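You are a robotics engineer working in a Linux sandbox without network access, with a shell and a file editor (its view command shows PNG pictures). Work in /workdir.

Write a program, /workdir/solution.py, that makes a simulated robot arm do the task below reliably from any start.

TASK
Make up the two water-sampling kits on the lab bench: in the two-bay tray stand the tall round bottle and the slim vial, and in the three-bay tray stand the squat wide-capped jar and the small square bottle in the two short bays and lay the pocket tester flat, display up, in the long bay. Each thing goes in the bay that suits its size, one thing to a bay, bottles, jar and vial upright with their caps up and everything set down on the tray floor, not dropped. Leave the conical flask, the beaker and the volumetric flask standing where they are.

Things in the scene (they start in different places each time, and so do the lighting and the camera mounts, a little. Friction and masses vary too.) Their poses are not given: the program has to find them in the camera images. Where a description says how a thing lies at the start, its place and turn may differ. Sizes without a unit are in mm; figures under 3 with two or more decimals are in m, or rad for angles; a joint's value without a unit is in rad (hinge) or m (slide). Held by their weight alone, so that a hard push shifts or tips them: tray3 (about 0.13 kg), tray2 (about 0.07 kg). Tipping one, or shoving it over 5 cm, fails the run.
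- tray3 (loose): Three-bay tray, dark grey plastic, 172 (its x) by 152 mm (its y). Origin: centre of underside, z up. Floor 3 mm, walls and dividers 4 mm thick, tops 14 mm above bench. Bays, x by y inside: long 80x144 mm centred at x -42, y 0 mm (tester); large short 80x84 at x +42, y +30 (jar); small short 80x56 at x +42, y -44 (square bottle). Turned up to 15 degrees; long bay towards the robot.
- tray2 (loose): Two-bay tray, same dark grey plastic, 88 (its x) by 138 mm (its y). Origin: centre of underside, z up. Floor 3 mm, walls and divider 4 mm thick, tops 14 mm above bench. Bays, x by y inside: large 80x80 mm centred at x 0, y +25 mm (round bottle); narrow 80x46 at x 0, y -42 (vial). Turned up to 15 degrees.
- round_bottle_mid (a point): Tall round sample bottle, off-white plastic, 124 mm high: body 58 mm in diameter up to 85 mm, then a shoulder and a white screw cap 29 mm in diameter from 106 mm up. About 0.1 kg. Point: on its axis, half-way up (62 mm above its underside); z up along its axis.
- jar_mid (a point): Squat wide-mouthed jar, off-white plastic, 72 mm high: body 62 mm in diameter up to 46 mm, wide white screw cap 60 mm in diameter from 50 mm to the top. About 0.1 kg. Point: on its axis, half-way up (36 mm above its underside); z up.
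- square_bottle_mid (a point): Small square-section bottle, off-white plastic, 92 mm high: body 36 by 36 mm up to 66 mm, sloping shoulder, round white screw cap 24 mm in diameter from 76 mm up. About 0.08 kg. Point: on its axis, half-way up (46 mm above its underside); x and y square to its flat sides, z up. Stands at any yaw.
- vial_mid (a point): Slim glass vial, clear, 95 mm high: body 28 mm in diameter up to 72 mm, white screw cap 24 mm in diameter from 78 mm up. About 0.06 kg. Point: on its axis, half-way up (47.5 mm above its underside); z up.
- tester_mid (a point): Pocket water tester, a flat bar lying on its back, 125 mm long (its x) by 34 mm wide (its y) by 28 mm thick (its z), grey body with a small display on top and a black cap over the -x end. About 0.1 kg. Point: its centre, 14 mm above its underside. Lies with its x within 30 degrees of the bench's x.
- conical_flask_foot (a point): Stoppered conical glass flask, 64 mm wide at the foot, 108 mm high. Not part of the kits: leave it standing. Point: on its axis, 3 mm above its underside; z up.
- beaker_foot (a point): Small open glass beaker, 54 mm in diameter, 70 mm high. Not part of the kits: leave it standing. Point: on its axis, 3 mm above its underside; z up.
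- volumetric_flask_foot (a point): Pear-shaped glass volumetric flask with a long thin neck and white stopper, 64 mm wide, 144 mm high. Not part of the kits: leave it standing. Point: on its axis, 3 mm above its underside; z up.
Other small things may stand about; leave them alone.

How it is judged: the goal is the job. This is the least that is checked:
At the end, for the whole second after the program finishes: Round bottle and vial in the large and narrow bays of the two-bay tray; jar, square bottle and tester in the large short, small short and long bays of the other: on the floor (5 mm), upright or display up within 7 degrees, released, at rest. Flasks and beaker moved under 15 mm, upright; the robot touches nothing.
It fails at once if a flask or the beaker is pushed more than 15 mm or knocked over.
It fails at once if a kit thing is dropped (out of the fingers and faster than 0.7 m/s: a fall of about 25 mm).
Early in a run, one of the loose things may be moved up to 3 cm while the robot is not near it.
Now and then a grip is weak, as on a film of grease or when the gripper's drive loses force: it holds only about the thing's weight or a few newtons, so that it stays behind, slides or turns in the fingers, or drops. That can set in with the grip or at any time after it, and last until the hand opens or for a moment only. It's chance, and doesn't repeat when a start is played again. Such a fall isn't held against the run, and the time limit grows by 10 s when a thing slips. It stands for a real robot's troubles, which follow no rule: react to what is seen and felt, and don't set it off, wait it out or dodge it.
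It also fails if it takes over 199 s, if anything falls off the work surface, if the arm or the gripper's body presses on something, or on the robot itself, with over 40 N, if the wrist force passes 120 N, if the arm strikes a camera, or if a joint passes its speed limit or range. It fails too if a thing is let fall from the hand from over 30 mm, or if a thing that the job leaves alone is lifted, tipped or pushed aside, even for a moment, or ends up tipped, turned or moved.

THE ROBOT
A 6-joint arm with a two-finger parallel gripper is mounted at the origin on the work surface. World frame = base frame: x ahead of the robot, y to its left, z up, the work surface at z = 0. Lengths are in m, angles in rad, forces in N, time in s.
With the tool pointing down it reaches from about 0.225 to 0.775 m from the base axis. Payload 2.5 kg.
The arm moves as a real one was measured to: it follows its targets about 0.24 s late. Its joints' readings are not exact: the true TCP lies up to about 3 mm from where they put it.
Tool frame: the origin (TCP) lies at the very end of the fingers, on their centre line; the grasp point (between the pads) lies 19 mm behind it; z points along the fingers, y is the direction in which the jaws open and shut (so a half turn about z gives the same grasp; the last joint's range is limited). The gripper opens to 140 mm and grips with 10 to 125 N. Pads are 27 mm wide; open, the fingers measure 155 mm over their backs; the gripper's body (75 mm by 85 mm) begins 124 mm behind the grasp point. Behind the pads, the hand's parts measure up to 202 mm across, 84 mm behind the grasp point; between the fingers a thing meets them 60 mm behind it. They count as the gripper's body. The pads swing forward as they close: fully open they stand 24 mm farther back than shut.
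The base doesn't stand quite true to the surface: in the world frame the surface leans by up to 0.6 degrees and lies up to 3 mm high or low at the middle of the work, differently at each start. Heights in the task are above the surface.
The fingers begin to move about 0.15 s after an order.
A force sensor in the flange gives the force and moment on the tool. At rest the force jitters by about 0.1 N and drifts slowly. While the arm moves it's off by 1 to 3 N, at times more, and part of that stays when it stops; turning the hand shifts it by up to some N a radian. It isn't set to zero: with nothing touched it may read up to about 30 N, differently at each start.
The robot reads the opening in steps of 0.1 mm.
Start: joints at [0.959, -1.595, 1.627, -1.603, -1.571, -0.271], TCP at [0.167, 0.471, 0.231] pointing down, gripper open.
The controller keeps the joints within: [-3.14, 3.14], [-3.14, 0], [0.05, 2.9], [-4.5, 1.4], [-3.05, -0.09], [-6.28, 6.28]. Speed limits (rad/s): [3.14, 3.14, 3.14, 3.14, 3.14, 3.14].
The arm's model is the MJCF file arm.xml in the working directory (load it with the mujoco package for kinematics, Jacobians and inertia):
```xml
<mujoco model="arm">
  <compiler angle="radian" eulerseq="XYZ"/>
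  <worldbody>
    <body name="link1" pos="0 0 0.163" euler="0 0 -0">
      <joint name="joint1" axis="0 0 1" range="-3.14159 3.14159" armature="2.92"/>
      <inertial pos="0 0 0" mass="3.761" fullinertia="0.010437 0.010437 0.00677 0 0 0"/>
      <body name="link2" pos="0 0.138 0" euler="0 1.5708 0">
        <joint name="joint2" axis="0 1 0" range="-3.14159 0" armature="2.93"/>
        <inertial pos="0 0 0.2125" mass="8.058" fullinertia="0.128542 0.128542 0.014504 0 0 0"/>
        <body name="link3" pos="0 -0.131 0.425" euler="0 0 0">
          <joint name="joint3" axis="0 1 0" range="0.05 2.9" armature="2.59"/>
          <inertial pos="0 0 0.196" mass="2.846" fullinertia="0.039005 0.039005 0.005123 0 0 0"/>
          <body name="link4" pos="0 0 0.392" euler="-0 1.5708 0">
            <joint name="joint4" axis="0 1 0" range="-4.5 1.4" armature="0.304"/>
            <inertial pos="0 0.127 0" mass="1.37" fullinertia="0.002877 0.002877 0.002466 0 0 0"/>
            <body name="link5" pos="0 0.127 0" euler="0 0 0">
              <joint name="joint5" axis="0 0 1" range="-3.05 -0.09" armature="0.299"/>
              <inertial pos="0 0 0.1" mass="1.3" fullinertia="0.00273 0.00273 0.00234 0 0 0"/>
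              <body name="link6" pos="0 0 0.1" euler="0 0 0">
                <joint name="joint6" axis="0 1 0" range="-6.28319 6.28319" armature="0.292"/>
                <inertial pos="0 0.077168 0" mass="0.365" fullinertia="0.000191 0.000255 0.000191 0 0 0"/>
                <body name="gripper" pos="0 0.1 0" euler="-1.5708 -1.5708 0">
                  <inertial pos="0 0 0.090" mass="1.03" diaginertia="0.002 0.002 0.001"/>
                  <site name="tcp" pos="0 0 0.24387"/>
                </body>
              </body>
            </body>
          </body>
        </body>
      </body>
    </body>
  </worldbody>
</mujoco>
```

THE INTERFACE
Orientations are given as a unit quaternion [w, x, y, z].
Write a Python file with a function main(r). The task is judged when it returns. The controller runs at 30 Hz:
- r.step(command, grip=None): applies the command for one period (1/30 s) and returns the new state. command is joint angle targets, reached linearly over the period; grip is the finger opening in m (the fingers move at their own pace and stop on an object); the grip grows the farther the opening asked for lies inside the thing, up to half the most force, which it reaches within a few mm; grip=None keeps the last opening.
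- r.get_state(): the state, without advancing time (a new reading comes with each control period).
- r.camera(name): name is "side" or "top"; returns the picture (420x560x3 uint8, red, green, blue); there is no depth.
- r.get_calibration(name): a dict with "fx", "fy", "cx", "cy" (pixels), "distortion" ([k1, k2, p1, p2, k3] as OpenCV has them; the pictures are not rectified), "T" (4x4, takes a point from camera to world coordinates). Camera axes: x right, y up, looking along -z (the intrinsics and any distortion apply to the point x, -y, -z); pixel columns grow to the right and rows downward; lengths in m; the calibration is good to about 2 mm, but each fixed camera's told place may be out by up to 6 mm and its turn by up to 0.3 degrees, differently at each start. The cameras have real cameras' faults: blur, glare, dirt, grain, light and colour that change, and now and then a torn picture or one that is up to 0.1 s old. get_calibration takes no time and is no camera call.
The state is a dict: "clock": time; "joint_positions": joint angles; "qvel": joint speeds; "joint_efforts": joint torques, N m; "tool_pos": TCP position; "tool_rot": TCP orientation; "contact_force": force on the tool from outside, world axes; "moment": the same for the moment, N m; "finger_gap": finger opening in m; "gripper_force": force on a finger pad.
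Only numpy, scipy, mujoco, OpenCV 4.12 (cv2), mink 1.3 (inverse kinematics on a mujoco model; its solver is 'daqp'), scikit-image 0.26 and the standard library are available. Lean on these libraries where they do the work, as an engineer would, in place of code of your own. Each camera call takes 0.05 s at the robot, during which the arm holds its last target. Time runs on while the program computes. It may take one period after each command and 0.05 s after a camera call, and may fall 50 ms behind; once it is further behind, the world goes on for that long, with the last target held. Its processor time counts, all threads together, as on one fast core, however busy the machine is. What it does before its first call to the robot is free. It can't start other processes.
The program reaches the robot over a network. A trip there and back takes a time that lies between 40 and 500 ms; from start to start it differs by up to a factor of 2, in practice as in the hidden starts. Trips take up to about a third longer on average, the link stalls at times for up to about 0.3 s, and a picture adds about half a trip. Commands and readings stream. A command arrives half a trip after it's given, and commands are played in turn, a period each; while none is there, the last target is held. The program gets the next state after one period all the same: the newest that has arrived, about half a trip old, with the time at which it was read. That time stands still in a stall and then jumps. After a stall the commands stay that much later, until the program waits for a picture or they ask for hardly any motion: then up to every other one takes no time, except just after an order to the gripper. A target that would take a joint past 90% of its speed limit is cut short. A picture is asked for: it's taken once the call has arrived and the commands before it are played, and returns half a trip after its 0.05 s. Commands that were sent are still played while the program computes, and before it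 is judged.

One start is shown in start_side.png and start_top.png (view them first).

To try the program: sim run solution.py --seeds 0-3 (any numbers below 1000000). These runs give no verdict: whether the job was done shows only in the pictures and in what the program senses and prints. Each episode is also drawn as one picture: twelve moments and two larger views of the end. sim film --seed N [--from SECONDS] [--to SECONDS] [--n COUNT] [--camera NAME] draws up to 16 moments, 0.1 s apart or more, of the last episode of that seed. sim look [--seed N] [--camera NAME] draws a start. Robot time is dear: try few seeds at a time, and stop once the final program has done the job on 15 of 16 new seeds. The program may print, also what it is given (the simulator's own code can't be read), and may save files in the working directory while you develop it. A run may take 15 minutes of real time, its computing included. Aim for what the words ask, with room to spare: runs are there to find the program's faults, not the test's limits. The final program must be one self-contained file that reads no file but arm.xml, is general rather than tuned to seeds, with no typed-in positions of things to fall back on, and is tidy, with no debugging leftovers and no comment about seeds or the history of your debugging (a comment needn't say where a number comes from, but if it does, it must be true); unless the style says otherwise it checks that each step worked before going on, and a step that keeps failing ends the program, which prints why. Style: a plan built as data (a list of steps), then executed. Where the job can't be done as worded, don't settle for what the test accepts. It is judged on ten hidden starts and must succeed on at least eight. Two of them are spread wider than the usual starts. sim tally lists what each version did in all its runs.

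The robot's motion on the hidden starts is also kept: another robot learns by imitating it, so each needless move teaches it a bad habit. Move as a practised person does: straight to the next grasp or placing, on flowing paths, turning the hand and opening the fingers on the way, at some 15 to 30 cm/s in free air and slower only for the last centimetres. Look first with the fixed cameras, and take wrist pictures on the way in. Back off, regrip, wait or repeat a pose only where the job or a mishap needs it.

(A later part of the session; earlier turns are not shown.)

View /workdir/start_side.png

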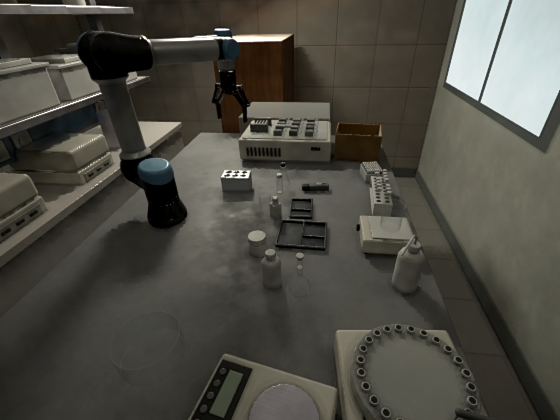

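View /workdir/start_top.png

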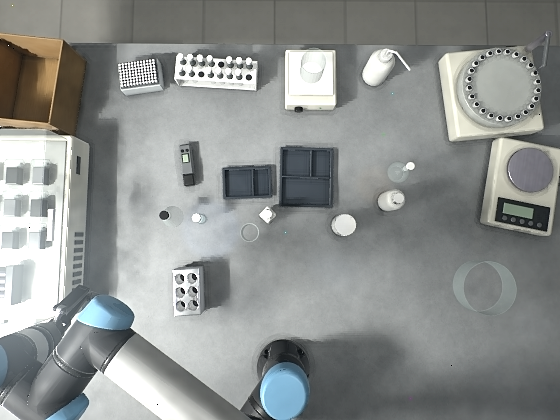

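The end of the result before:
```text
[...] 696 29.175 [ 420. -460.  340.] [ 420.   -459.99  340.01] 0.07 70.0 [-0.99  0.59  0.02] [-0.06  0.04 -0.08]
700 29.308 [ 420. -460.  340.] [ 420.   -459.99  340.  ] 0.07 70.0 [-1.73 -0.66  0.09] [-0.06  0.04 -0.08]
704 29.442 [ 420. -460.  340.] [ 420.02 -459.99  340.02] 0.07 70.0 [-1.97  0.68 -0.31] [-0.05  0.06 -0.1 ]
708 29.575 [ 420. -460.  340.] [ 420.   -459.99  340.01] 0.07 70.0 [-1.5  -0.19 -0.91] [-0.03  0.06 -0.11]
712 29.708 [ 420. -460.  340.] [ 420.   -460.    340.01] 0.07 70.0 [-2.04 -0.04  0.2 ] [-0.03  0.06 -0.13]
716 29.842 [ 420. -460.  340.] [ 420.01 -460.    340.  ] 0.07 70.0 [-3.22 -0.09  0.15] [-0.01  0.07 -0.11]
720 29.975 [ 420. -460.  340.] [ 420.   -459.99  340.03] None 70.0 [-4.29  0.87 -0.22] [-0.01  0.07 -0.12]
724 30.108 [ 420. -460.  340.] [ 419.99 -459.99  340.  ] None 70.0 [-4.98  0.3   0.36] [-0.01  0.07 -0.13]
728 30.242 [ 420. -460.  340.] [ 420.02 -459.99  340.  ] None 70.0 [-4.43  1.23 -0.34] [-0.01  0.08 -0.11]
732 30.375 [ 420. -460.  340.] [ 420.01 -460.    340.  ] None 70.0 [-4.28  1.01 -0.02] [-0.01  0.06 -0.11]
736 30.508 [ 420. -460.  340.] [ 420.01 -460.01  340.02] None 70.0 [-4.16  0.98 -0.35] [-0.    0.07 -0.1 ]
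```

```bash
cd /workdir; cat > dev/rect.py <<'E'
import pickle,cv2,numpy as np
def proj(c,P):
    T=c['T']; p=(P-T[:3,3])@T[:3,:3]
    return np.stack([c['cx']+c['fx']*p[...,0]/-p[...,2], c['cy']+c['fy']*-p[...,1]/-p[...,2]],-1)
ims=[]
for s,(u,v) in ((8,(397,154)),(4,(358,186)),(5,(395,152)),(15,(411,188))):
    d=pickle.load(open(f'data/s{s}.pkl','rb')); c=d['cal']['top']; T=c['T']
    r=T[:3,:3]@np.array([(u-c['cx'])/c['fx'],-(v-c['cy'])/c['fy'],-1]); p=T[:3,3]+r*(.028-T[2,3])/r[2]
    g=np.mgrid[-.08:.08:.0004,-.08:.08:.0004]
    uv=proj(c,np.stack([p[0]-g[0],p[1]-g[1],g[0]*0+.028],-1)).astype(np.float32)
    ims.append(cv2.remap(np.mean(d['top'],0).astype(np.uint8),uv,None,cv2.INTER_CUBIC))
row=np.hstack(ims)
D=pickle.load(open('data/exp1.pkl','rb'))
r2=np.hstack([cv2.resize(np.clip(np.mean(s['side'],0)[60:260,140:300]*2.5,0,255).astype(np.uint8),(400,500),interpolation=cv2.INTER_CUBIC) for s in D['shots'][4:8]])
r3=[]
for s,cam,(u,v) in ((1,'top',(135,188)),(2,'top',(278,190)),(3,'top',(450,190)),(3,'side',(250,105))):
    r3.append(cv2.resize(np.mean(D['shots'][s][cam],0)[v-40:v+40,u-40:u+40].astype(np.uint8),(400,400),interpolation=cv2.INTER_CUBIC))
cv2.imwrite('pics/m.png',np.vstack([row[:400,:1600],r2,np.hstack(r3)])[...,::-1])
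E
python dev/rect.py
```

View /workdir/pics/m.png

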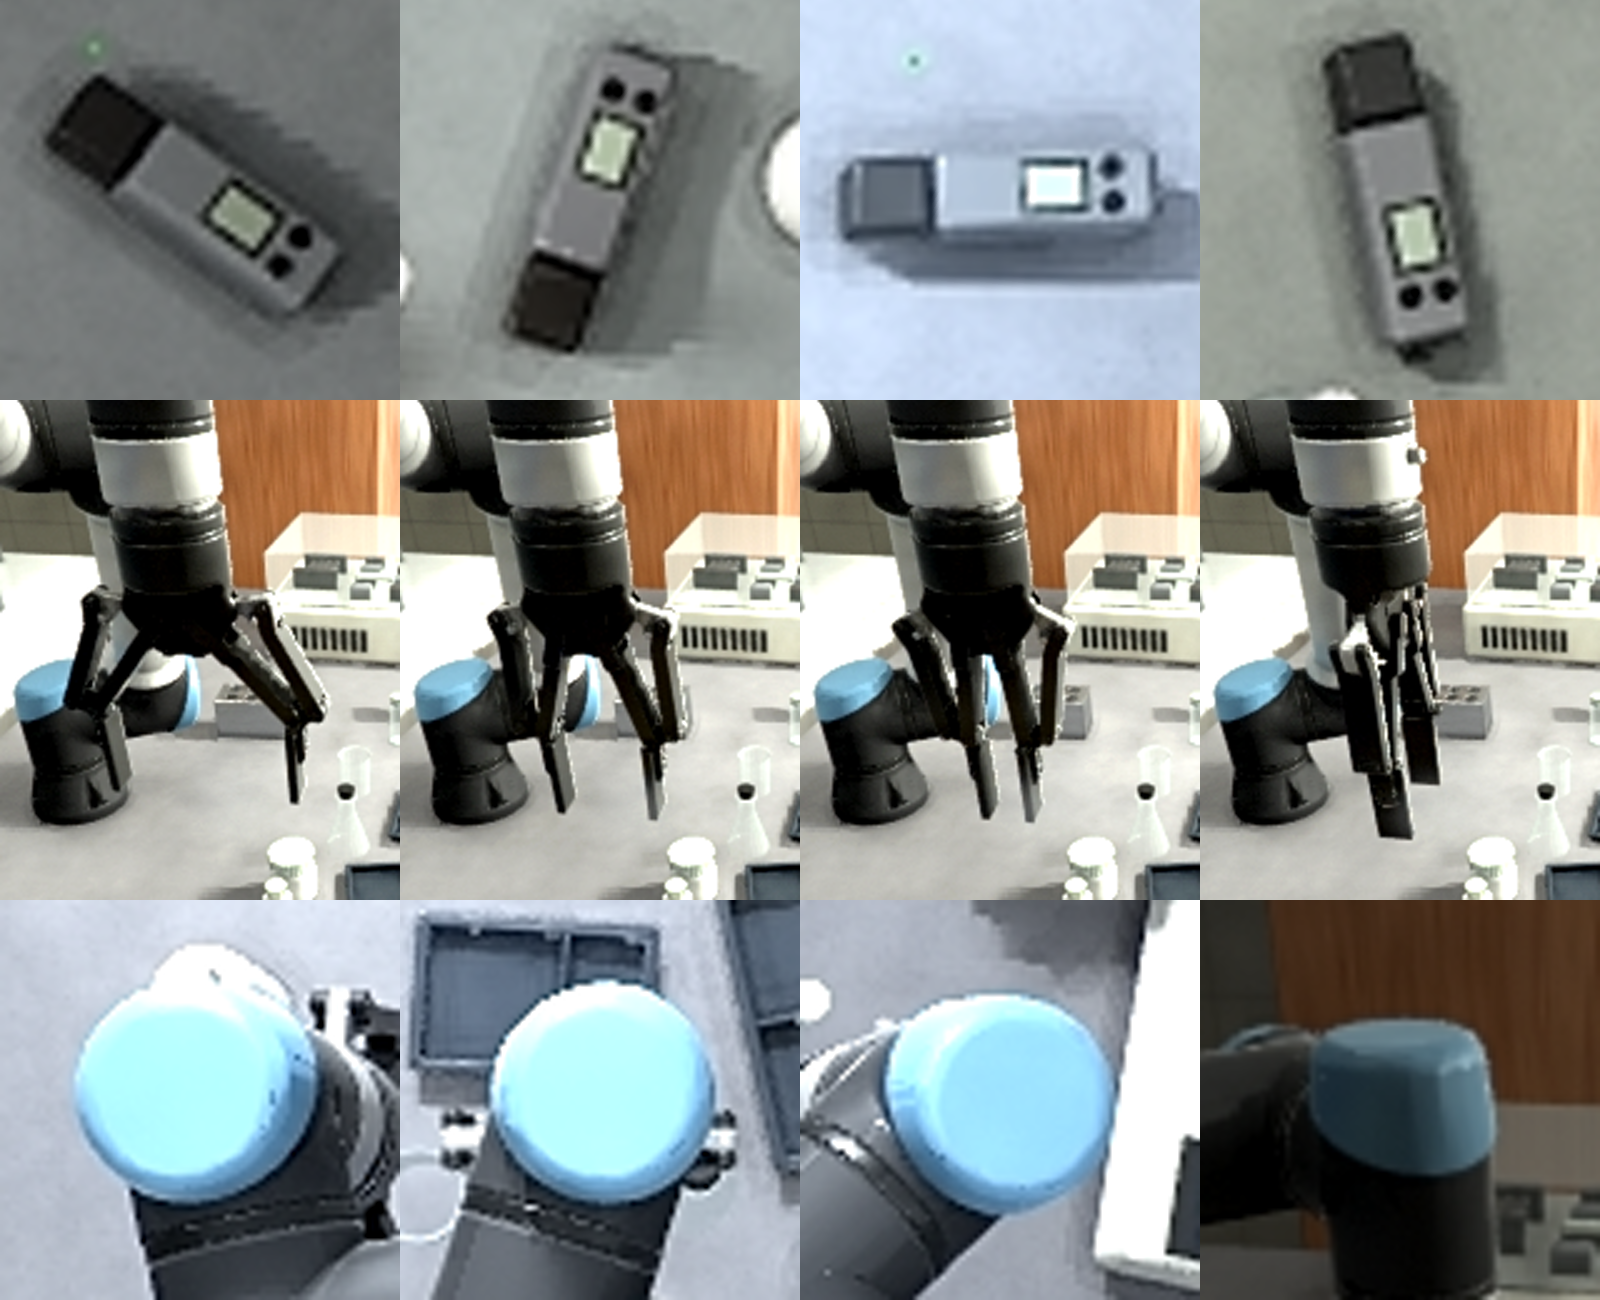

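```bash
cd /workdir; cat > dev/vis.py <<'E'
import itertools
from dataclasses import dataclass, field

import cv2
import numpy as np
from scipy.optimize import least_squares
from scipy.spatial import ConvexHull
from scipy.spatial.transform import Rotation

cv2.setNumThreads(1)
MM = 1e-3
UP = np.array([0.0, 0.0, 1.0])


def frame(position=(0, 0, 0), yaw=0.0):
    c, s = np.cos(yaw), np.sin(yaw)
    return np.array([[c, -s, 0, position[0]], [s, c, 0, position[1]], [0, 0, 1, position[2]], [0, 0, 0, 1.0]])


def apply(pose, points):
    return points @ pose[:3, :3].T + pose[:3, 3]


def lathe(*profile, n=20, at=(0, 0)):
    a = np.linspace(0, 2 * np.pi, n, endpoint=False)
    return np.vstack([np.c_[at[0] + r * np.cos(a), at[1] + r * np.sin(a), np.full(n, z)] for r, z in profile]) * MM


def box(x, y, z):
    return np.array(list(itertools.product(x, y, z)), float) * MM


@dataclass
class Part:
    points: np.ndarray
    tone: tuple = (0, 0)
    weight: float = 1.0
    crease: float = 0.5
    glass: bool = False


class Shape:
    def __init__(self, *parts):
        self.parts = parts
        self.points = np.vstack([p.points for p in parts])
        self.height = self.points[:, 2].max()
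        self.middle = np.array([0, 0, self.height / 2])
        rows, self.solids = [], []
        for index, part in enumerate(parts):
            hull = ConvexHull(part.points)
            if not part.glass:
                self.solids.append((index, np.unique(hull.equations.round(6), axis=0)))
            for face, others in enumerate(hull.neighbors):
                for k, other in enumerate(others):
                    n1, n2 = hull.equations[face, :3], hull.equations[other, :3]
                    if other < face or n1 @ n2 > 0.9999:
                        continue
                    a, b = part.points[np.delete(hull.simplices[face], k)]
                    count = int(np.ceil(np.linalg.norm(b - a) / (6 * MM)))
                    step = (b - a) / count
                    sharp = n1 @ n2 < 0.5
                    rows += [np.r_[a + (i + 0.5) * step, step, n1, n2, index, part.tone, part.weight,
                                   part.crease * sharp, part.glass] for i in range(count)]
        rows = np.array(rows)
        self.at, self.step, self.n1, self.n2 = (rows[:, i:i + 3].copy() for i in (0, 3, 6, 9))
        self.part, self.tone, self.weight, self.crease, self.glass = rows[:, 12], rows[:, 13:15], rows[:, 15], rows[:, 16], rows[:, 17] > 0

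    def hides(self, points, eye, owner=None):
        hidden = np.zeros(len(points), bool)
        for index, planes in self.solids:
            here = points @ planes[:, :3].T + planes[:, 3] + 0.2 * MM
            there = planes[:, :3] @ eye + planes[:, 3]
            t = here / (here - there + 1e-12)
            enter = np.where(here > there, t, 0).max(1)
            leave = np.where(here < there, t, 1).min(1)
            hidden |= (np.maximum(enter, 0) < np.minimum(leave, 1)) & (owner != index)
        return hidden

    def edges(self, camera, pose):
        eye = (camera.position - pose[:3, 3]) @ pose[:3, :3]
        ray = eye - self.at
        f1, f2 = np.einsum('ij,ij->i', ray, self.n1) > 0, np.einsum('ij,ij->i', ray, self.n2) > 0
        outline = f1 != f2
        weight = np.where(outline, self.weight, self.weight * self.crease * (f1 | self.glass))
        keep = np.flatnonzero(weight)
        keep = keep[~self.hides(self.at[keep], eye, self.part[keep])]
        at, outline = apply(pose, self.at[keep]), outline[keep]
        uv = camera.project(at)
        along = camera.project(at + self.step[keep] @ pose[:3, :3].T) - uv
        length = np.linalg.norm(along, axis=1) + 1e-9
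        normal = np.c_[-along[:, 1], along[:, 0]] / length[:, None]
        out = camera.project(at + MM * (self.n1[keep] + self.n2[keep]) @ pose[:3, :3].T) - uv
        normal *= np.where(np.einsum('ij,ij->i', normal, out) < 0, -1, 1)[:, None]
        tone = self.tone[keep, camera.index] * outline
        nx, ny = normal.T
        plain = 1 - 0.5 * np.abs(tone)
        expect = np.c_[-tone * nx, -tone * ny, plain * (nx * nx - ny * ny), plain * 2 * nx * ny]
        weight = weight[keep] * length
        return at, uv, (expect * (weight / weight.sum())[:, None]).astype(np.float32)


class Camera:
    def __init__(self, name, index, cal):
        self.name, self.index = name, index
        self.focal = np.array([cal['fx'], cal['fy']])
        self.centre = np.array([cal['cx'], cal['cy']])
        self.told = np.array(cal['T'], float)
        self.correct(np.zeros(6))

    def correct(self, error):
        self.error = error
        self.position = self.told[:3, 3] + error[:3]
        self.axes = Rotation.from_rotvec(error[3:]).as_matrix() @ self.told[:3, :3] * [1, -1, -1]

    def project(self, points):
        p = (points - self.position) @ self.axes
        return p[..., :2] / p[..., 2:] * self.focal + self.centre


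PAD = 80


def edge_features(image, floor):
    image = cv2.GaussianBlur(image, (0, 0), 0.6)
    gx, gy = (cv2.Scharr(image, cv2.CV_32F, *d, scale=1 / 32) for d in ((1, 0), (0, 1)))
    energy = gx * gx + gy * gy
    floor = floor ** 2 + 3 * np.median(energy[::3, ::3])
    scale = 1 / np.sqrt(0.5 * energy + cv2.GaussianBlur(energy, (0, 0), 1.5) * 0.7 + floor)
    gx, gy = gx * scale, gy * scale
    out = cv2.GaussianBlur(np.dstack([gx, gy, gx * gx - gy * gy, 2 * gx * gy]), (0, 0), 0.6)
    return cv2.copyMakeBorder(out, PAD, PAD, PAD, PAD, cv2.BORDER_CONSTANT)


class View:
    def __init__(self, camera, pictures):
        self.camera = camera
        stack = np.array(pictures, np.float32)
        self.image = stack.mean(0)
        self.features = edge_features(np.log(self.image.mean(2) + 10), 0.008)

    def responses(self, uv, expect, low, high, features=None):
        """Scores for all whole-pixel shifts from low to high."""
        features = self.features if features is None else features
        corner = np.floor(uv.min(0)).astype(int)
        w, h = np.floor(uv.max(0)).astype(int) - corner + 2
        cell, part = np.divmod(uv - corner, 1)
        cell = cell.astype(int)
        template = np.zeros((h, w, 4), np.float32)
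        for i, j in itertools.product((0, 1), repeat=2):
            share = (part[:, 0] if i else 1 - part[:, 0]) * (part[:, 1] if j else 1 - part[:, 1])
            np.add.at(template, (cell[:, 1] + j, cell[:, 0] + i), expect * share[:, None].astype(np.float32))
        x0, y0 = corner + low + PAD
        x1, y1 = corner + high + PAD + (w, h)
        if x0 < 0 or y0 < 0 or x1 > features.shape[1] or y1 > features.shape[0]:
            return np.zeros((high - low + 1)[::-1], np.float32)
        return cv2.matchTemplate(features[y0:y1, x0:x1], template, cv2.TM_CCORR)

    def scores(self, shape, pose, offsets, slack=0):
        _, uv, expect = shape.edges(self.camera, pose)
        middle = apply(pose, shape.middle)
        shifts = self.camera.project(middle + offsets) - self.camera.project(middle)
        low = np.floor(shifts.min((0, 1))).astype(int) - slack
        high = np.ceil(shifts.max((0, 1))).astype(int) + slack
        response = self.responses(uv, expect, low, high)
        if slack:
            response = cv2.dilate(response, np.ones((2 * slack + 1,) * 2))
        return cv2.remap(response, (shifts - low).astype(np.float32), None, cv2.INTER_LINEAR, borderMode=cv2.BORDER_REPLICATE)

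    def match(self, shape, pose, reach, features=None):
        _, uv, expect = shape.edges(self.camera, pose)
        response = self.responses(uv, expect, np.array([-reach] * 2), np.array([reach] * 2), features)
        j, i = np.unravel_index(response[1:-1, 1:-1].argmax(), (2 * reach - 1,) * 2)
        near = response[j:j + 3, i:i + 3]
        curve = np.array([2 * near[1, 1] - near[1, 0] - near[1, 2], 2 * near[1, 1] - near[0, 1] - near[2, 1]])
        slope = np.array([near[1, 2] - near[1, 0], near[2, 1] - near[0, 1]]) / 2
        shift = np.array([i, j]) + 1 - reach + np.clip(slope / np.maximum(curve, 1e-6), -1, 1)
        return float(near[1, 1]), shift

    def explain(self, shape, pose):
        mask = np.zeros(self.features.shape[:2], np.uint8)
        for part in shape.parts:
            if not part.glass:
                uv = self.camera.project(apply(pose, part.points)) + PAD
                cv2.fillConvexPoly(mask, cv2.convexHull(np.round(uv).astype(np.int32)), 1)
        uv = np.round(shape.edges(self.camera, pose)[1] + PAD).astype(int)
        mask[uv[:, 1], uv[:, 0]] = 1
        self.features[cv2.dilate(mask, np.ones((3, 3))) > 0] = 0


WHITE, OFF_WHITE, DARK = (1, 0.6), (0.8, 0), (-1, -1)


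def tray(sx, sy, *dividers):
    return Shape(Part(box((-sx / 2, sx / 2), (-sy / 2, sy / 2), (0, 14)), DARK, crease=0),
                 *(Part(box(x, y, (13.9, 14.3)), weight=0.25, crease=0) for x, y in dividers))


SHAPES = {
    'tray3': tray(172, 152, ((-2, 2), (-72, 72)), ((2, 82), (-16, -12))),
    'tray2': tray(88, 138, ((-40, 40), (-19, -15))),
    'tester': Shape(Part(box((-25, 62.5), (-16, 16), (0, 27)), (-0.4, -0.6), 0.6),
                    Part(box((-62.5, -25), (-17, 17), (0, 28)), DARK, crease=0),
                    Part(box((12, 34), (-9, 9), (27.5, 28)), (1, 1), 1.5, 0),
                    *(Part(lathe((4.5, 27.5), (4.5, 28), n=8, at=(46, y)), DARK, 1.5, 0) for y in (-7, 7))),
    'jar': Shape(Part(lathe((31, 0), (31, 46), (28, 50)), OFF_WHITE, crease=0),
                 Part(lathe((30, 50), (30, 72)), WHITE, crease=1)),
    'round bottle': Shape(Part(lathe((29, 0), (29, 85), (24, 96), (13, 103)), OFF_WHITE, crease=0),
                          Part(lathe((14.5, 106), (14.5, 124), n=16), WHITE, 1.3, 0.7)),
    'square bottle': Shape(Part(np.vstack([box((-18, 18), (-18, 18), (0, 66)), lathe((11, 75), n=8)]), OFF_WHITE, crease=0.3),
                           Part(lathe((12, 76), (12, 92), n=12), WHITE, 1.0, 0.7)),
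    'conical flask': Shape(Part(lathe((32, 0), (32, 6), (12, 80)), weight=0.4, crease=0, glass=True),
                           Part(lathe((11, 96), (12.5, 108), n=12), DARK, 2, 0)),
    'volumetric flask': Shape(Part(lathe((16, 0), (27, 10), (32, 24), (30, 38), (21, 54), (9, 68)), weight=0.6, crease=0, glass=True),
                              Part(lathe((7, 100), (7, 103), n=8), WHITE, 1, 0),
                              Part(lathe((11, 134), (11, 144), n=12), WHITE, 1.5, 0.5)),
    'vial': Shape(Part(lathe((14, 0), (14, 72), n=12), weight=0.5, crease=0, glass=True),
                  Part(lathe((12, 2), (12, 4), n=12), (0.8, 0.8), 1, 0),
                  Part(lathe((12, 78), (12, 95), n=12), WHITE, 1.3, 0.7)),
    'beaker': Shape(Part(lathe((27, 0), (27, 70)), crease=0.6, glass=True)),
}
YAWS = {'tray3': np.radians(np.arange(-18, 19, 6)), 'tray2': np.radians(np.arange(-18, 19, 6)),
        'tester': np.radians(np.arange(0, 360, 12)), 'square bottle': np.radians(np.arange(0, 90, 22.5))}


def grid(half, step):
    a = np.arange(-half + step / 2, half, step)
    return np.stack(np.broadcast_arrays(a[:, None], a[None, :], 0.0), -1)


def search(views, name, slack, count=4):
    shape, half = SHAPES[name], 0.075
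    offsets = grid(half, 3 * MM)
    found = []
    for x, y in itertools.product(np.arange(0.2 + half, 0.76, 2 * half), np.arange(-0.45, 0.46, 2 * half)):
        places = offsets + (x, y, 0)
        r = np.linalg.norm(places, axis=2)
        ok = (r > 0.25) & (r < 0.76)
        if not ok.any():
            continue
        best = (-9,)
        for yaw in YAWS.get(name, [0]):
            total = sum(v.scores(shape, frame((x, y, 0), yaw), offsets, slack * v.camera.index) for v in views) * ok
            k = np.unravel_index(total.argmax(), total.shape)
            best = max(best, (total[k], *places[k][:2], yaw))
        found.append(best)
    out = []
    for f in sorted(found, reverse=True):
        if all(np.hypot(f[1] - g[1], f[2] - g[2]) > 0.03 for g in out):
            out.append(f)
    return out[:count]
E
cat > dev/t1.py <<'E'
import sys,pickle,time; sys.path.insert(0,'dev')
from vis import *
from multiprocessing import Pool
def run(s):
    d=pickle.load(open(f'data/s{s}.pkl','rb'))
    cams=[Camera(n,i,d['cal'][n]) for i,n in enumerate(('top','side'))]
    views=[View(c,d[c.name]) for c in cams]
    ims=[cv2.resize(np.clip(v.image*(1 if i==0 else 130/np.median(v.image[150:330,215:375])),0,255).astype(np.uint8),None,fx=3,fy=3,interpolation=cv2.INTER_CUBIC) for i,v in enumerate(views)]
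    out=f'seed {s}\n'; t0=time.process_time()
    for n in SHAPES:
        t=time.process_time()
        c=search(views,n,2)
        pose=frame((c[0][1],c[0][2],0),c[0][3])
        out+='  %-17s %.2f (next %.2f) at %.3f %.3f %4.0f  t=%.2f'%(n,c[0][0],c[1][0],c[0][1],c[0][2],np.degrees(c[0][3]),time.process_time()-t)
        for v,im in zip(views,ims):
            sc,sh=v.match(SHAPES[n],pose,4); out+=' | %.2f %5.1f %5.1f'%(sc,*sh)
            for u in SHAPES[n].edges(v.camera,pose)[1]+sh: cv2.circle(im,tuple(np.round(u*3+1).astype(int)),0,(255,0,0),-1)
            p2=pose.copy(); v.camera.centre+=sh; v.explain(SHAPES[n],pose); v.camera.centre-=sh
        cv2.putText(ims[0],n[:6],tuple((cams[0].project(pose[:3,3])*3+[10,-20]).astype(int)),0,.5,(255,0,255),1)
        out+='\n'
    return out,np.hstack([ims[0][270:870,330:1380],ims[1][420:1020,620:1170]])[...,::-1]
if __name__=='__main__':
    R=Pool(4).map(run,range(20))
    for o,_ in R: print(o,end='')
    for k in range(0,20,3): cv2.imwrite(f'pics/d{k//3}.png',np.vstack([r[1] for r in R[k:k+3]]))
E
export OMP_NUM_THREADS=1 OPENBLAS_NUM_THREADS=1; python dev/t1.py
```

```text
seed 0
  tray3             1.90 (next 1.04) at 0.679 0.166  -12  t=1.92 | 0.94  -0.1   0.4 | 0.99  -0.5  -0.0
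  tray2             2.06 (next 1.21) at 0.625 -0.182    6  t=1.46 | 1.19  -0.2  -0.3 | 1.07  -0.4  -0.3
  tester            1.14 (next 0.96) at 0.556 0.436    0  t=6.96 | 0.65   0.3  -0.3 | 0.52  -0.3   2.0
  jar               1.50 (next 0.91) at 0.493 -0.071    0  t=0.26 | 1.02  -0.2   0.4 | 0.53  -1.0   0.1
  round bottle      1.12 (next 0.61) at 0.556 0.022    0  t=0.25 | 0.84  -0.1   0.1 | 0.39  -1.6   0.0
  square bottle     0.82 (next 0.63) at 0.469 0.382   68  t=0.83 | 0.61  -0.1   0.3 | 0.32  -1.2  -0.8
  conical flask     1.82 (next 0.90) at 0.421 0.001    0  t=0.18 | 1.06   0.2   0.1 | 0.83  -1.0   0.5
  volumetric flask  1.29 (next 0.65) at 0.544 -0.397    0  t=0.21 | 0.82   1.1  -0.5 | 0.55  -0.0   1.2
  vial              0.98 (next 0.61) at 0.544 0.187    0  t=0.22 | 0.89   0.3   0.2 | 0.18  -1.5  -3.1
  beaker            0.75 (next 0.70) at 0.445 -0.317    0  t=0.20 | 0.38  -0.0   0.5 | 0.36  -0.4   0.3
seed 1
  tray3             1.79 (next 1.05) at 0.559 -0.173   12  t=2.55 | 0.99  -0.3   0.2 | 1.03   1.1   2.5
  tray2             1.80 (next 1.20) at 0.556 0.031   -6  t=1.88 | 0.80  -2.0  -0.1 | 1.08   0.3   1.8
  tester            1.24 (next 0.76) at 0.655 0.268   72  t=8.01 | 0.67   0.1  -0.1 | 0.59   1.1   1.6
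  jar               1.48 (next 0.74) at 0.397 -0.167    0  t=0.19 | 1.02  -0.3  -0.1 | 0.52   0.2   1.9
  round bottle      1.04 (next 0.62) at 0.550 0.397    0  t=0.21 | 0.71   0.2  -0.2 | 0.46   0.8   1.2
  square bottle     0.85 (next 0.57) at 0.403 -0.256   22  t=0.81 | 0.71   0.5   0.3 | 0.27  -0.4   3.2
  conical flask     1.81 (next 1.05) at 0.454 -0.062    0  t=0.22 | 1.02  -1.2   0.5 | 0.87   0.1   1.6
  volumetric flask  0.86 (next 0.69) at 0.547 -0.368    0  t=0.21 | 0.82  -1.3   0.1 | 0.28   0.6   3.2
  vial              1.12 (next 0.55) at 0.490 0.268    0  t=0.18 | 0.85   0.4   0.7 | 0.50   0.0   1.1
  beaker            0.70 (next 0.55) at 0.439 0.100    0  t=0.23 | 0.48   0.2  -0.2 | 0.25  -0.0   1.5
seed 2
  tray3             1.86 (next 0.98) at 0.589 0.043  -12  t=2.28 | 0.95  -3.0  -0.2 | 0.84   2.0  -0.4
  tray2             1.50 (next 1.06) at 0.616 -0.158  -12  t=1.54 | 1.03   0.2   0.3 | 0.60   1.7   1.7
  tester            1.09 (next 0.82) at 0.538 -0.385   24  t=6.72 | 0.66   0.5   0.2 | 0.70   1.4   0.4
  jar               1.43 (next 0.99) at 0.565 0.220    0  t=0.24 | 1.02   0.2   0.3 | 0.50   0.1  -0.3
  round bottle      1.22 (next 0.53) at 0.568 -0.283    0  t=0.26 | 0.93  -0.2  -0.1 | 0.35   0.9   0.3
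  square bottle     0.94 (next 0.70) at 0.460 0.253   68  t=0.90 | 0.68   0.1  -0.1 | 0.36   1.0  -2.6
  conical flask     1.77 (next 0.94) at 0.433 -0.056    0  t=0.25 | 1.02  -1.3  -0.2 | 0.94   1.3  -0.3
  volumetric flask  1.00 (next 0.56) at 0.562 0.391    0  t=0.26 | 0.64  -0.7  -0.6 | 0.43   0.7  -1.3
  vial              1.21 (next 0.55) at 0.349 -0.244    0  t=0.23 | 1.01   0.9   0.8 | 0.55   0.6   0.3
  beaker            0.52 (next 0.51) at 0.421 0.094    0  t=0.18 | 0.41   0.9  -0.1 | 0.15   0.3   0.4
seed 3
  tray3             1.78 (next 1.17) at 0.496 -0.170    6  t=1.88 | 0.84  -0.1   0.4 | 0.91   0.6   0.2
  tray2             1.77 (next 1.34) at 0.661 0.082  -12  t=1.64 | 1.11   0.0   0.2 | 0.88   0.9   0.2
  tester            0.83 (next 0.80) at 0.502 0.367   96  t=6.87 | 0.59   0.0   0.8 | 0.21   1.6  -0.7
  jar               1.39 (next 0.68) at 0.388 0.226    0  t=0.20 | 1.02   0.2  -0.0 | 0.55   1.2   1.3
  round bottle      0.72 (next 0.58) at 0.523 0.187    0  t=0.21 | 0.56  -0.5  -0.1 | 0.23   0.6   2.2
  square bottle     0.95 (next 0.85) at 0.562 0.091   45  t=0.74 | 0.80   0.0   0.2 | 0.25   0.2   0.6
  conical flask     1.82 (next 0.92) at 0.301 -0.215    0  t=0.19 | 1.06  -0.6   1.0 | 0.99   1.8   0.9
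  volumetric flask  0.95 (next 0.66) at 0.532 -0.350    0  t=0.19 | 0.79  -0.5  -1.2 | 0.28   2.9   0.3
  vial              1.34 (next 0.57) at 0.376 -0.353    0  t=0.17 | 0.93   0.4   0.3 | 0.62   1.9   0.1
  beaker            0.82 (next 0.67) at 0.436 -0.041    0  t=0.17 | 0.48  -0.7  -0.0 | 0.33   1.7   0.1
seed 4
  tray3             1.89 (next 0.97) at 0.697 0.154  -12  t=2.65 | 1.06   0.1  -0.3 | 0.92   0.0   0.3
  tray2             1.77 (next 1.14) at 0.619 -0.026  -12  t=1.86 | 1.13   0.3   0.3 | 0.73   1.3   0.7
  tester            0.87 (next 0.84) at 0.208 0.163    0  t=6.82 | 0.38   0.2   0.4 | 0.51  -0.8   0.3
  jar               1.49 (next 1.03) at 0.403 -0.134    0  t=0.20 | 1.09   0.2  -0.2 | 0.50   0.1   0.5
  round bottle      1.26 (next 0.61) at 0.529 -0.350    0  t=0.20 | 0.90   0.0   0.3 | 0.48   0.1  -0.3
  square bottle     0.97 (next 0.76) at 0.457 -0.047   45  t=0.71 | 0.70   0.5  -0.7 | 0.29   0.4  -2.8
  conical flask     1.88 (next 0.89) at 0.427 0.199    0  t=0.21 | 1.03   0.5  -0.3 | 0.90   0.0   0.8
  volumetric flask  0.96 (next 0.59) at 0.577 0.373    0  t=0.27 | 0.69  -0.2  -0.2 | 0.43  -0.1  -0.5
  vial              1.22 (next 0.57) at 0.481 -0.152    0  t=0.25 | 1.02  -0.3   0.1 | 0.29   0.2  -0.7
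  beaker            0.66 (next 0.53) at 0.424 0.289    0  t=0.25 | 0.47   0.2  -0.1 | 0.22  -0.1  -1.1
seed 5
  tray3             2.00 (next 1.15) at 0.529 -0.164   -6  t=2.23 | 0.98  -0.2  -0.0 | 1.07  -1.7  -0.6
  tray2             1.98 (next 1.13) at 0.595 0.187  -12  t=1.50 | 0.80   0.2  -0.2 | 1.18  -0.1  -0.9
  tester            1.09 (next 0.78) at 0.604 -0.365  276  t=7.12 | 0.60  -0.6   0.2 | 0.54  -0.3   0.2
  jar               1.51 (next 0.58) at 0.457 0.059    0  t=0.19 | 1.07  -0.1   0.0 | 0.46  -0.4  -0.7
  round bottle      0.86 (next 0.41) at 0.376 0.247    0  t=0.22 | 0.57  -0.2   0.2 | 0.41  -1.2  -3.3
  square bottle     0.78 (next 0.52) at 0.520 -0.020    0  t=0.71 | 0.56  -0.2   0.1 | 0.30  -1.4  -3.4
  conical flask     1.34 (next 0.79) at 0.457 0.328    0  t=0.18 | 1.07  -0.1   0.1 | 0.44  -1.2  -0.4
  volumetric flask  0.56 (next 0.48) at 0.436 -0.283    0  t=0.19 | 0.51   0.2   0.2 | 0.12  -0.2   4.0
  vial              0.65 (next 0.46) at 0.439 -0.295    0  t=0.17 | 0.29  -0.5   0.1 | 0.39  -0.7   0.0
  beaker            0.64 (next 0.61) at 0.394 -0.353    0  t=0.17 | 0.45  -0.2   0.0 | 0.20  -0.1   0.4
seed 6
  tray3             1.97 (next 1.05) at 0.667 0.106   -6  t=2.70 | 1.01   0.2  -0.6 | 0.99   1.0  -1.2
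  tray2             1.95 (next 0.94) at 0.670 -0.088   -6  t=2.18 | 1.04   0.5  -0.5 | 1.07   0.6  -1.6
  tester            1.15 (next 0.79) at 0.562 0.298   12  t=7.89 | 0.60  -0.4  -0.3 | 0.59   1.2  -0.4
  jar               1.74 (next 0.67) at 0.442 -0.044    0  t=0.20 | 1.19  -0.3  -0.0 | 0.57   0.7  -1.8
  round bottle      0.77 (next 0.50) at 0.361 0.232    0  t=0.21 | 0.56  -1.0  -0.7 | 0.37   1.4   2.4
  square bottle     0.78 (next 0.58) at 0.427 0.166   68  t=0.74 | 0.81  -0.2  -0.3 | 0.07  -2.7  -4.0
  conical flask     1.41 (next 0.87) at 0.472 0.059    0  t=0.18 | 1.02   1.1   0.7 | 0.55   0.5  -0.9
  volumetric flask  0.86 (next 0.70) at 0.607 -0.344    0  t=0.21 | 0.76   0.8  -0.4 | 0.42   0.3  -2.1
  vial              1.31 (next 0.48) at 0.391 -0.307    0  t=0.17 | 0.94   1.0   0.1 | 0.58   0.2  -2.6
  beaker            0.52 (next 0.38) at 0.457 -0.229    0  t=0.17 | 0.32   0.3  -0.1 | 0.31   0.7  -2.2
seed 7
  tray3             1.54 (next 1.12) at 0.523 -0.194   -6  t=1.91 | 1.04  -0.3  -0.6 | 0.84   0.8  -1.1
  tray2             2.18 (next 1.32) at 0.655 0.181    6  t=1.60 | 1.09   0.0  -0.4 | 1.14  -0.6  -1.4
  tester            1.18 (next 0.83) at 0.538 -0.421  168  t=6.86 | 0.63  -0.2  -0.6 | 0.72  -0.5  -1.1
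  jar               1.03 (next 0.78) at 0.502 -0.347    0  t=0.24 | 0.79   0.3  -0.1 | 0.36  -0.9   0.1
  round bottle      1.01 (next 0.58) at 0.349 0.259    0  t=0.25 | 0.63   0.1   0.9 | 0.57  -1.3  -0.7
  square bottle     1.00 (next 0.74) at 0.442 -0.002   22  t=0.84 | 0.66  -0.3   0.2 | 0.39  -1.1   3.0
  conical flask     1.34 (next 0.88) at 0.442 0.331    0  t=0.26 | 0.99   0.3   0.5 | 0.45  -1.0   0.1
  volumetric flask  1.09 (next 0.62) at 0.601 0.358    0  t=0.28 | 0.68   1.3   0.8 | 0.45  -1.6  -1.4
  vial              1.44 (next 0.55) at 0.412 -0.298    0  t=0.19 | 1.02   0.0  -0.1 | 0.55  -0.8  -1.0
  beaker            0.62 (next 0.57) at 0.499 -0.056    0  t=0.17 | 0.44  -0.4   1.6 | 0.16  -1.8  -1.7
seed 8
  tray3             2.02 (next 1.15) at 0.688 0.190    6  t=1.96 | 1.05  -0.1   0.3 | 1.06  -0.3   1.1
  tray2             2.06 (next 0.96) at 0.526 -0.088   -6  t=1.98 | 1.10  -0.0  -0.5 | 0.81   1.4   0.6
  tester            1.09 (next 0.77) at 0.616 -0.356  240  t=9.56 | 0.54  -0.8   0.5 | 0.47   0.1  -0.2
  jar               1.49 (next 0.65) at 0.427 -0.323    0  t=0.30 | 0.96   0.3  -0.1 | 0.61  -0.0   0.6
  round bottle      1.09 (next 0.46) at 0.352 0.322    0  t=0.29 | 0.66   0.2  -0.6 | 0.55   0.2  -0.1
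  square bottle     0.89 (next 0.63) at 0.352 -0.247   68  t=1.06 | 0.75   0.5  -0.7 | 0.35   0.9   0.2
  conical flask     1.73 (next 0.98) at 0.442 0.190    0  t=0.26 | 0.99   0.5   0.6 | 0.79  -0.5   1.2
  volumetric flask  0.96 (next 0.90) at 0.541 0.373    0  t=0.29 | 0.67  -0.0  -1.6 | 0.41   0.7   0.3
  vial              1.15 (next 0.60) at 0.514 0.175    0  t=0.27 | 0.88   0.2  -0.7 | 0.38  -0.1   0.2
  beaker            0.54 (next 0.54) at 0.373 0.175    0  t=0.26 | 0.20   0.5   0.2 | 0.34   1.5  -1.6
seed 9
  tray3             1.73 (next 1.02) at 0.544 -0.115    6  t=2.69 | 0.81  -0.3  -1.2 | 0.96  -1.7   0.1
  tray2             1.56 (next 0.93) at 0.526 0.071   12  t=2.17 | 0.87  -0.4  -3.1 | 0.96  -2.1   0.2
  tester            1.10 (next 0.73) at 0.502 -0.374  156  t=8.60 | 0.45  -0.1  -0.2 | 0.78  -3.0   0.8
  jar               1.02 (next 0.99) at 0.379 -0.344    0  t=0.29 | 0.68  -0.3  -0.1 | 0.31  -1.9   2.0
  round bottle      0.46 (next 0.44) at 0.430 -0.194    0  t=0.30 | 0.28  -1.1   0.3 | 0.22  -1.6   2.5
  square bottle     0.69 (next 0.46) at 0.409 -0.259   22  t=1.07 | 0.55   0.0   0.2 | 0.30  -3.0  -0.3
  conical flask     1.30 (next 0.95) at 0.499 0.307    0  t=0.27 | 0.92   0.5   0.8 | 0.60  -3.2   1.4
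  volumetric flask  0.50 (next 0.49) at 0.211 0.187    0  t=0.29 | 0.28   0.7  -0.6 | 0.18   3.5  -0.9
  vial              0.53 (next 0.51) at 0.421 0.301    0  t=0.26 | 0.14  -0.1  -0.9 | 0.44  -2.2   0.0
  beaker            0.48 (next 0.42) at 0.262 0.268    0  t=0.26 | 0.23   0.6  -0.6 | 0.25  -1.3  -2.1
seed 10
  tray3             1.63 (next 1.14) at 0.625 0.074   -6  t=2.16 | 0.92  -2.8  -0.7 | 0.85   2.3  -2.0
  tray2             2.05 (next 1.18) at 0.670 -0.124   12  t=1.73 | 1.10   0.3  -0.2 | 1.07   1.2  -1.0
  tester            0.98 (next 0.95) at 0.514 -0.265  204  t=8.34 | 0.62  -0.1   0.2 | 0.44   0.9  -1.6
  jar               1.45 (next 0.85) at 0.469 0.103    0  t=0.31 | 1.04  -0.4   0.9 | 0.52  -0.0  -1.6
  round bottle      1.04 (next 0.55) at 0.541 -0.097    0  t=0.32 | 0.73   0.3  -0.1 | 0.43   0.5  -1.3
  square bottle     0.95 (next 0.61) at 0.541 -0.341    0  t=0.98 | 0.80   0.1  -0.2 | 0.24   1.7   4.0
  conical flask     1.93 (next 0.90) at 0.412 -0.062    0  t=0.27 | 1.04  -0.9  -0.2 | 0.98   1.1  -1.6
  volumetric flask  0.95 (next 0.65) at 0.529 0.358    0  t=0.28 | 0.57   1.1  -1.2 | 0.43   0.9  -1.3
  vial              1.23 (next 0.54) at 0.454 0.013    0  t=0.26 | 0.94   0.5   0.4 | 0.25  -0.1  -1.9
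  beaker            0.68 (next 0.45) at 0.478 0.286    0  t=0.25 | 0.47   0.5  -0.0 | 0.26   0.8  -2.3
seed 11
  tray3             2.11 (next 0.97) at 0.667 0.169  -12  t=2.52 | 1.14   0.3  -0.2 | 1.04   2.1  -0.2
  tray2             2.04 (next 1.09) at 0.607 -0.076  -12  t=1.92 | 1.16  -0.7  -0.1 | 0.96   2.8  -0.6
  tester            0.83 (next 0.73) at 0.481 0.445  108  t=7.66 | 0.47  -2.1  -3.1 | 0.43  -1.2  -2.0
  jar               1.10 (next 0.48) at 0.436 -0.403    0  t=0.19 | 0.71   0.6  -0.1 | 0.57   2.3   0.6
  round bottle      0.67 (next 0.46) at 0.400 -0.280    0  t=0.20 | 0.33   0.4   0.4 | 0.38   1.4  -0.4
  square bottle     0.49 (next 0.48) at 0.544 0.289   22  t=0.94 | 0.21  -0.0   0.4 | 0.29   0.4   0.7
  conical flask     1.78 (next 0.85) at 0.448 -0.047    0  t=0.25 | 0.93  -1.2   0.7 | 0.94   1.4   0.1
  volumetric flask  0.62 (next 0.40) at 0.535 -0.371    0  t=0.24 | 0.25  -1.7   0.6 | 0.50   2.2  -1.7
  vial              0.55 (next 0.47) at 0.490 0.068    0  t=0.18 | 0.11   0.6   0.9 | 0.44   2.0  -0.4
  beaker            0.46 (next 0.37) at 0.250 0.265    0  t=0.18 | 0.26   1.4  -0.6 | 0.23   2.0  -2.2
seed 12
  tray3             1.97 (next 1.10) at 0.613 -0.226   -6  t=2.70 | 0.86   0.3  -0.0 | 0.96   0.2   0.1
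  tray2             1.48 (next 1.08) at 0.535 0.065  -12  t=2.18 | 0.96   0.9  -3.2 | 0.67  -1.0  -0.0
  tester            1.42 (next 0.81) at 0.493 -0.469  180  t=9.62 | 0.67  -0.2   0.7 | 0.75  -1.7   0.5
  jar               1.33 (next 0.70) at 0.379 -0.403    0  t=0.31 | 0.94   0.3   0.1 | 0.63  -1.4   0.4
  round bottle      0.76 (next 0.61) at 0.514 -0.076    0  t=0.32 | 0.70   1.1  -0.9 | 0.20  -1.3  -0.2
  square bottle     0.88 (next 0.54) at 0.556 0.196   45  t=1.14 | 0.56  -0.1  -0.1 | 0.34  -1.2   0.1
  conical flask     1.67 (next 1.10) at 0.448 0.286    0  t=0.29 | 1.04  -0.3   0.8 | 0.76  -1.9   0.8
  volumetric flask  0.87 (next 0.68) at 0.532 0.412    0  t=0.31 | 0.55  -0.2  -0.9 | 0.41  -0.7  -0.0
  vial              1.33 (next 0.47) at 0.427 0.065    0  t=0.28 | 0.95   0.6  -0.2 | 0.46  -0.9   0.2
  beaker            0.60 (next 0.45) at 0.256 0.271    0  t=0.28 | 0.25   0.5  -0.3 | 0.33  -0.1  -1.5
seed 13
  tray3             1.96 (next 1.20) at 0.610 -0.229   -6  t=2.86 | 0.98  -0.4  -0.5 | 0.96  -1.7   0.3
  tray2             1.94 (next 0.95) at 0.619 0.247  -12  t=2.32 | 0.88  -0.1  -0.8 | 1.21  -2.0   0.2
  tester            1.38 (next 0.73) at 0.505 0.388   72  t=10.07 | 0.76  -0.0  -0.3 | 0.66  -1.3  -0.3
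  jar               1.37 (next 0.94) at 0.385 0.373    0  t=0.31 | 0.98  -0.1  -0.8 | 0.43  -2.0   0.0
  round bottle      1.18 (next 0.54) at 0.433 -0.170    0  t=0.32 | 0.86  -0.1  -0.5 | 0.42  -2.4  -0.1
  square bottle     0.88 (next 0.55) at 0.571 -0.082   45  t=1.14 | 0.77  -0.1  -0.4 | 0.31  -2.2   0.2
  conical flask     1.61 (next 1.03) at 0.436 -0.310    0  t=0.30 | 1.01  -0.2  -0.6 | 0.77  -2.0   1.0
  volumetric flask  0.84 (next 0.71) at 0.547 -0.371    0  t=0.31 | 0.77  -1.2  -0.8 | 0.21  -2.2   0.6
  vial              1.01 (next 0.43) at 0.439 0.310    0  t=0.28 | 0.76  -0.4   0.5 | 0.33  -2.0  -0.5
  beaker            0.59 (next 0.56) at 0.445 0.076    0  t=0.28 | 0.35   0.6  -0.4 | 0.27  -1.8  -0.3
seed 14
  tray3             1.93 (next 1.28) at 0.619 -0.241   12  t=1.87 | 0.98  -1.2  -1.8 | 0.91  -1.2   0.8
  tray2             1.94 (next 1.13) at 0.544 0.007    6  t=1.73 | 1.03  -0.3   0.2 | 1.08  -2.0   1.2
  tester            0.93 (next 0.69) at 0.502 0.334  324  t=7.33 | 0.54   0.2  -0.7 | 0.50  -0.2   2.2
  jar               1.22 (next 0.61) at 0.358 -0.388    0  t=0.31 | 0.93  -0.5  -0.1 | 0.59  -1.1   1.5
  round bottle      0.91 (next 0.56) at 0.475 -0.244    0  t=0.24 | 0.82   0.4  -0.0 | 0.37  -1.8   1.3
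  square bottle     1.03 (next 0.58) at 0.430 0.166   22  t=0.92 | 0.78  -0.1   0.3 | 0.31  -1.4  -0.8
  conical flask     1.46 (next 0.94) at 0.418 0.295    0  t=0.24 | 1.01  -0.2   0.4 | 0.57  -1.2   2.5
  volumetric flask  1.07 (next 0.59) at 0.523 -0.382    0  t=0.32 | 0.82   1.1  -1.1 | 0.39  -0.2   3.1
  vial              1.11 (next 0.51) at 0.451 -0.167    0  t=0.29 | 0.89  -0.4  -0.4 | 0.27  -0.8   1.5
  beaker            0.55 (next 0.54) at 0.511 0.205    0  t=0.29 | 0.47  -0.1   0.0 | 0.11  -0.7   2.4
seed 15
  tray3             1.78 (next 1.20) at 0.622 0.175  -12  t=2.25 | 0.70  -2.8   0.1 | 1.16  -1.0   0.2
  tray2             1.64 (next 1.01) at 0.595 -0.203   -6  t=1.80 | 0.94  -0.0   0.1 | 1.12  -0.1   0.9
  tester            1.15 (next 0.77) at 0.508 -0.394  192  t=7.29 | 0.65  -0.1  -0.2 | 0.63   0.2   2.1
  jar               1.66 (next 1.12) at 0.427 -0.118    0  t=0.24 | 1.19  -0.0  -0.1 | 0.53   0.4   1.4
  round bottle      1.17 (next 0.65) at 0.442 0.019    0  t=0.21 | 0.72   0.2   0.7 | 0.48  -0.3   1.0
  square bottle     0.92 (next 0.75) at 0.508 0.076    0  t=0.77 | 0.81   0.8   0.2 | 0.28  -0.3  -2.0
  conical flask     1.44 (next 1.03) at 0.493 0.313    0  t=0.24 | 1.08  -0.2   1.2 | 0.53  -0.6   1.1
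  volumetric flask  1.10 (next 0.58) at 0.595 0.397    0  t=0.25 | 0.68  -0.9   0.4 | 0.39   0.0  -0.4
  vial              1.47 (next 0.46) at 0.412 -0.350    0  t=0.22 | 1.00   0.0   0.2 | 0.59  -0.2   1.2
  beaker            0.60 (next 0.55) at 0.253 0.277    0  t=0.19 | 0.28  -0.7  -1.1 | 0.30   1.5  -0.7
seed 16
  tray3             1.94 (next 1.18) at 0.634 -0.262   -6  t=2.27 | 0.98  -0.0  -0.2 | 0.93   1.9  -1.5
  tray2             1.79 (next 1.04) at 0.577 0.133   12  t=1.75 | 0.82   0.2   0.3 | 1.04  -0.6   0.5
  tester            1.02 (next 0.65) at 0.490 0.427  348  t=7.49 | 0.55  -0.1  -0.3 | 0.54   1.9   0.3
  jar               1.22 (next 0.50) at 0.367 0.229    0  t=0.20 | 1.07  -0.2  -0.3 | 0.33   2.0  -0.0
  round bottle      0.76 (next 0.48) at 0.397 0.136    0  t=0.20 | 0.67   0.2   0.1 | 0.15   1.8  -2.9
  square bottle     0.84 (next 0.58) at 0.517 -0.079   22  t=0.73 | 0.70   1.1  -0.1 | 0.35   1.1  -0.4
  conical flask     1.77 (next 1.35) at 0.322 0.082    0  t=0.18 | 1.05  -1.1   0.3 | 0.83   1.2   0.1
  volumetric flask  0.74 (next 0.72) at 0.580 -0.394    0  t=0.19 | 0.70   0.6   0.3 | 0.14   1.8   0.2
  vial              1.34 (next 0.41) at 0.439 -0.026    0  t=0.17 | 1.02  -0.1   0.1 | 0.39   1.2  -0.7
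  beaker            0.65 (next 0.43) at 0.481 -0.314    0  t=0.17 | 0.35  -0.1   0.0 | 0.31   2.0  -0.9
seed 17
  tray3             1.93 (next 1.07) at 0.562 0.043   -6  t=1.79 | 0.97   0.4   0.7 | 0.95   0.2   0.1
  tray2             1.99 (next 1.22) at 0.514 -0.152    0  t=1.48 | 1.10   0.2   0.5 | 0.87   2.2   0.8
  tester            1.07 (next 0.96) at 0.613 -0.338  288  t=7.33 | 0.55   0.2   1.3 | 0.55   0.7   1.7
  jar               1.30 (next 0.71) at 0.442 0.334    0  t=0.20 | 0.86   0.3   0.1 | 0.46   1.0  -0.4
  round bottle      0.82 (next 0.50) at 0.406 0.223    0  t=0.23 | 0.58   0.1  -0.3 | 0.37   0.7  -2.9
  square bottle     1.06 (next 0.71) at 0.412 -0.332   45  t=0.86 | 0.76   0.0   0.1 | 0.32   1.8   1.5
  conical flask     1.76 (next 1.11) at 0.394 -0.005    0  t=0.22 | 1.05  -0.4   0.1 | 0.85   1.2   0.5
  volumetric flask  0.97 (next 0.78) at 0.544 0.400    0  t=0.20 | 0.66  -0.9  -0.1 | 0.43   0.8  -0.8
  vial              1.42 (next 0.57) at 0.406 -0.179    0  t=0.23 | 0.98   0.1   0.1 | 0.53   1.0   0.6
  beaker            0.60 (next 0.52) at 0.406 -0.094    0  t=0.25 | 0.53  -0.1   0.1 | 0.13   1.0   1.1
seed 18
  tray3             1.93 (next 1.12) at 0.649 -0.235  -12  t=2.31 | 0.89   0.4  -0.2 | 1.04   1.4  -1.9
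  tray2             1.83 (next 1.08) at 0.664 0.053    0  t=1.80 | 0.81   0.3  -0.0 | 0.98   1.1  -1.4
  tester            0.80 (next 0.71) at 0.520 0.226   48  t=7.26 | 0.36   1.3   1.4 | 0.43   3.5  -0.9
  jar               1.04 (next 0.53) at 0.442 -0.250    0  t=0.19 | 0.58  -0.0   0.7 | 0.58  -0.2  -1.2
  round bottle      0.44 (next 0.41) at 0.562 0.295    0  t=0.19 | 0.07  -1.1   1.6 | 0.36  -1.7  -1.7
  square bottle     0.54 (next 0.46) at 0.439 0.373    0  t=0.69 | 0.16  -0.6  -3.3 | 0.37   1.7   0.7
  conical flask     1.68 (next 1.05) at 0.430 -0.008    0  t=0.18 | 0.95   0.1   0.1 | 0.83  -0.5  -0.8
  volumetric flask  0.51 (next 0.47) at 0.550 -0.371    0  t=0.19 | 0.03   1.9  -2.7 | 0.50   1.5  -0.8
  vial              0.61 (next 0.42) at 0.484 -0.143    0  t=0.17 | 0.12  -1.0   0.8 | 0.50  -0.1  -1.2
  beaker            0.55 (next 0.49) at 0.631 -0.008    0  t=0.17 | 0.22  -0.2  -0.5 | 0.30   1.3  -1.0
seed 19
  tray3             1.71 (next 1.18) at 0.610 -0.076  -12  t=1.79 | 1.02  -1.3   0.1 | 0.90  -0.1  -0.0
  tray2             1.87 (next 1.19) at 0.661 0.253    0  t=1.49 | 1.03   0.3   0.7 | 1.02  -1.0   0.2
  tester            1.12 (next 0.87) at 0.571 0.376   12  t=6.75 | 0.65   0.7  -0.1 | 0.54  -0.1   0.9
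  jar               1.76 (next 0.84) at 0.457 -0.047    0  t=0.20 | 1.21  -0.0   0.2 | 0.62  -1.3   0.8
  round bottle      1.01 (next 0.78) at 0.469 0.097    0  t=0.21 | 0.70   0.0   0.6 | 0.43  -1.7   0.1
  square bottle     1.11 (next 0.60) at 0.520 -0.365   68  t=0.73 | 0.79   0.4  -0.2 | 0.43  -1.8   2.0
  conical flask     1.74 (next 0.96) at 0.349 -0.020    0  t=0.19 | 1.05  -0.6   1.0 | 0.85  -1.9   1.2
  volumetric flask  1.17 (next 0.74) at 0.589 -0.317    0  t=0.21 | 0.84  -0.0  -0.3 | 0.44  -1.2   2.0
  vial              1.13 (next 0.54) at 0.394 0.277    0  t=0.19 | 0.88   0.2  -0.1 | 0.44  -0.9  -0.2
  beaker            0.67 (next 0.54) at 0.448 -0.124    0  t=0.18 | 0.47  -0.5  -0.2 | 0.23   0.2   2.1
```

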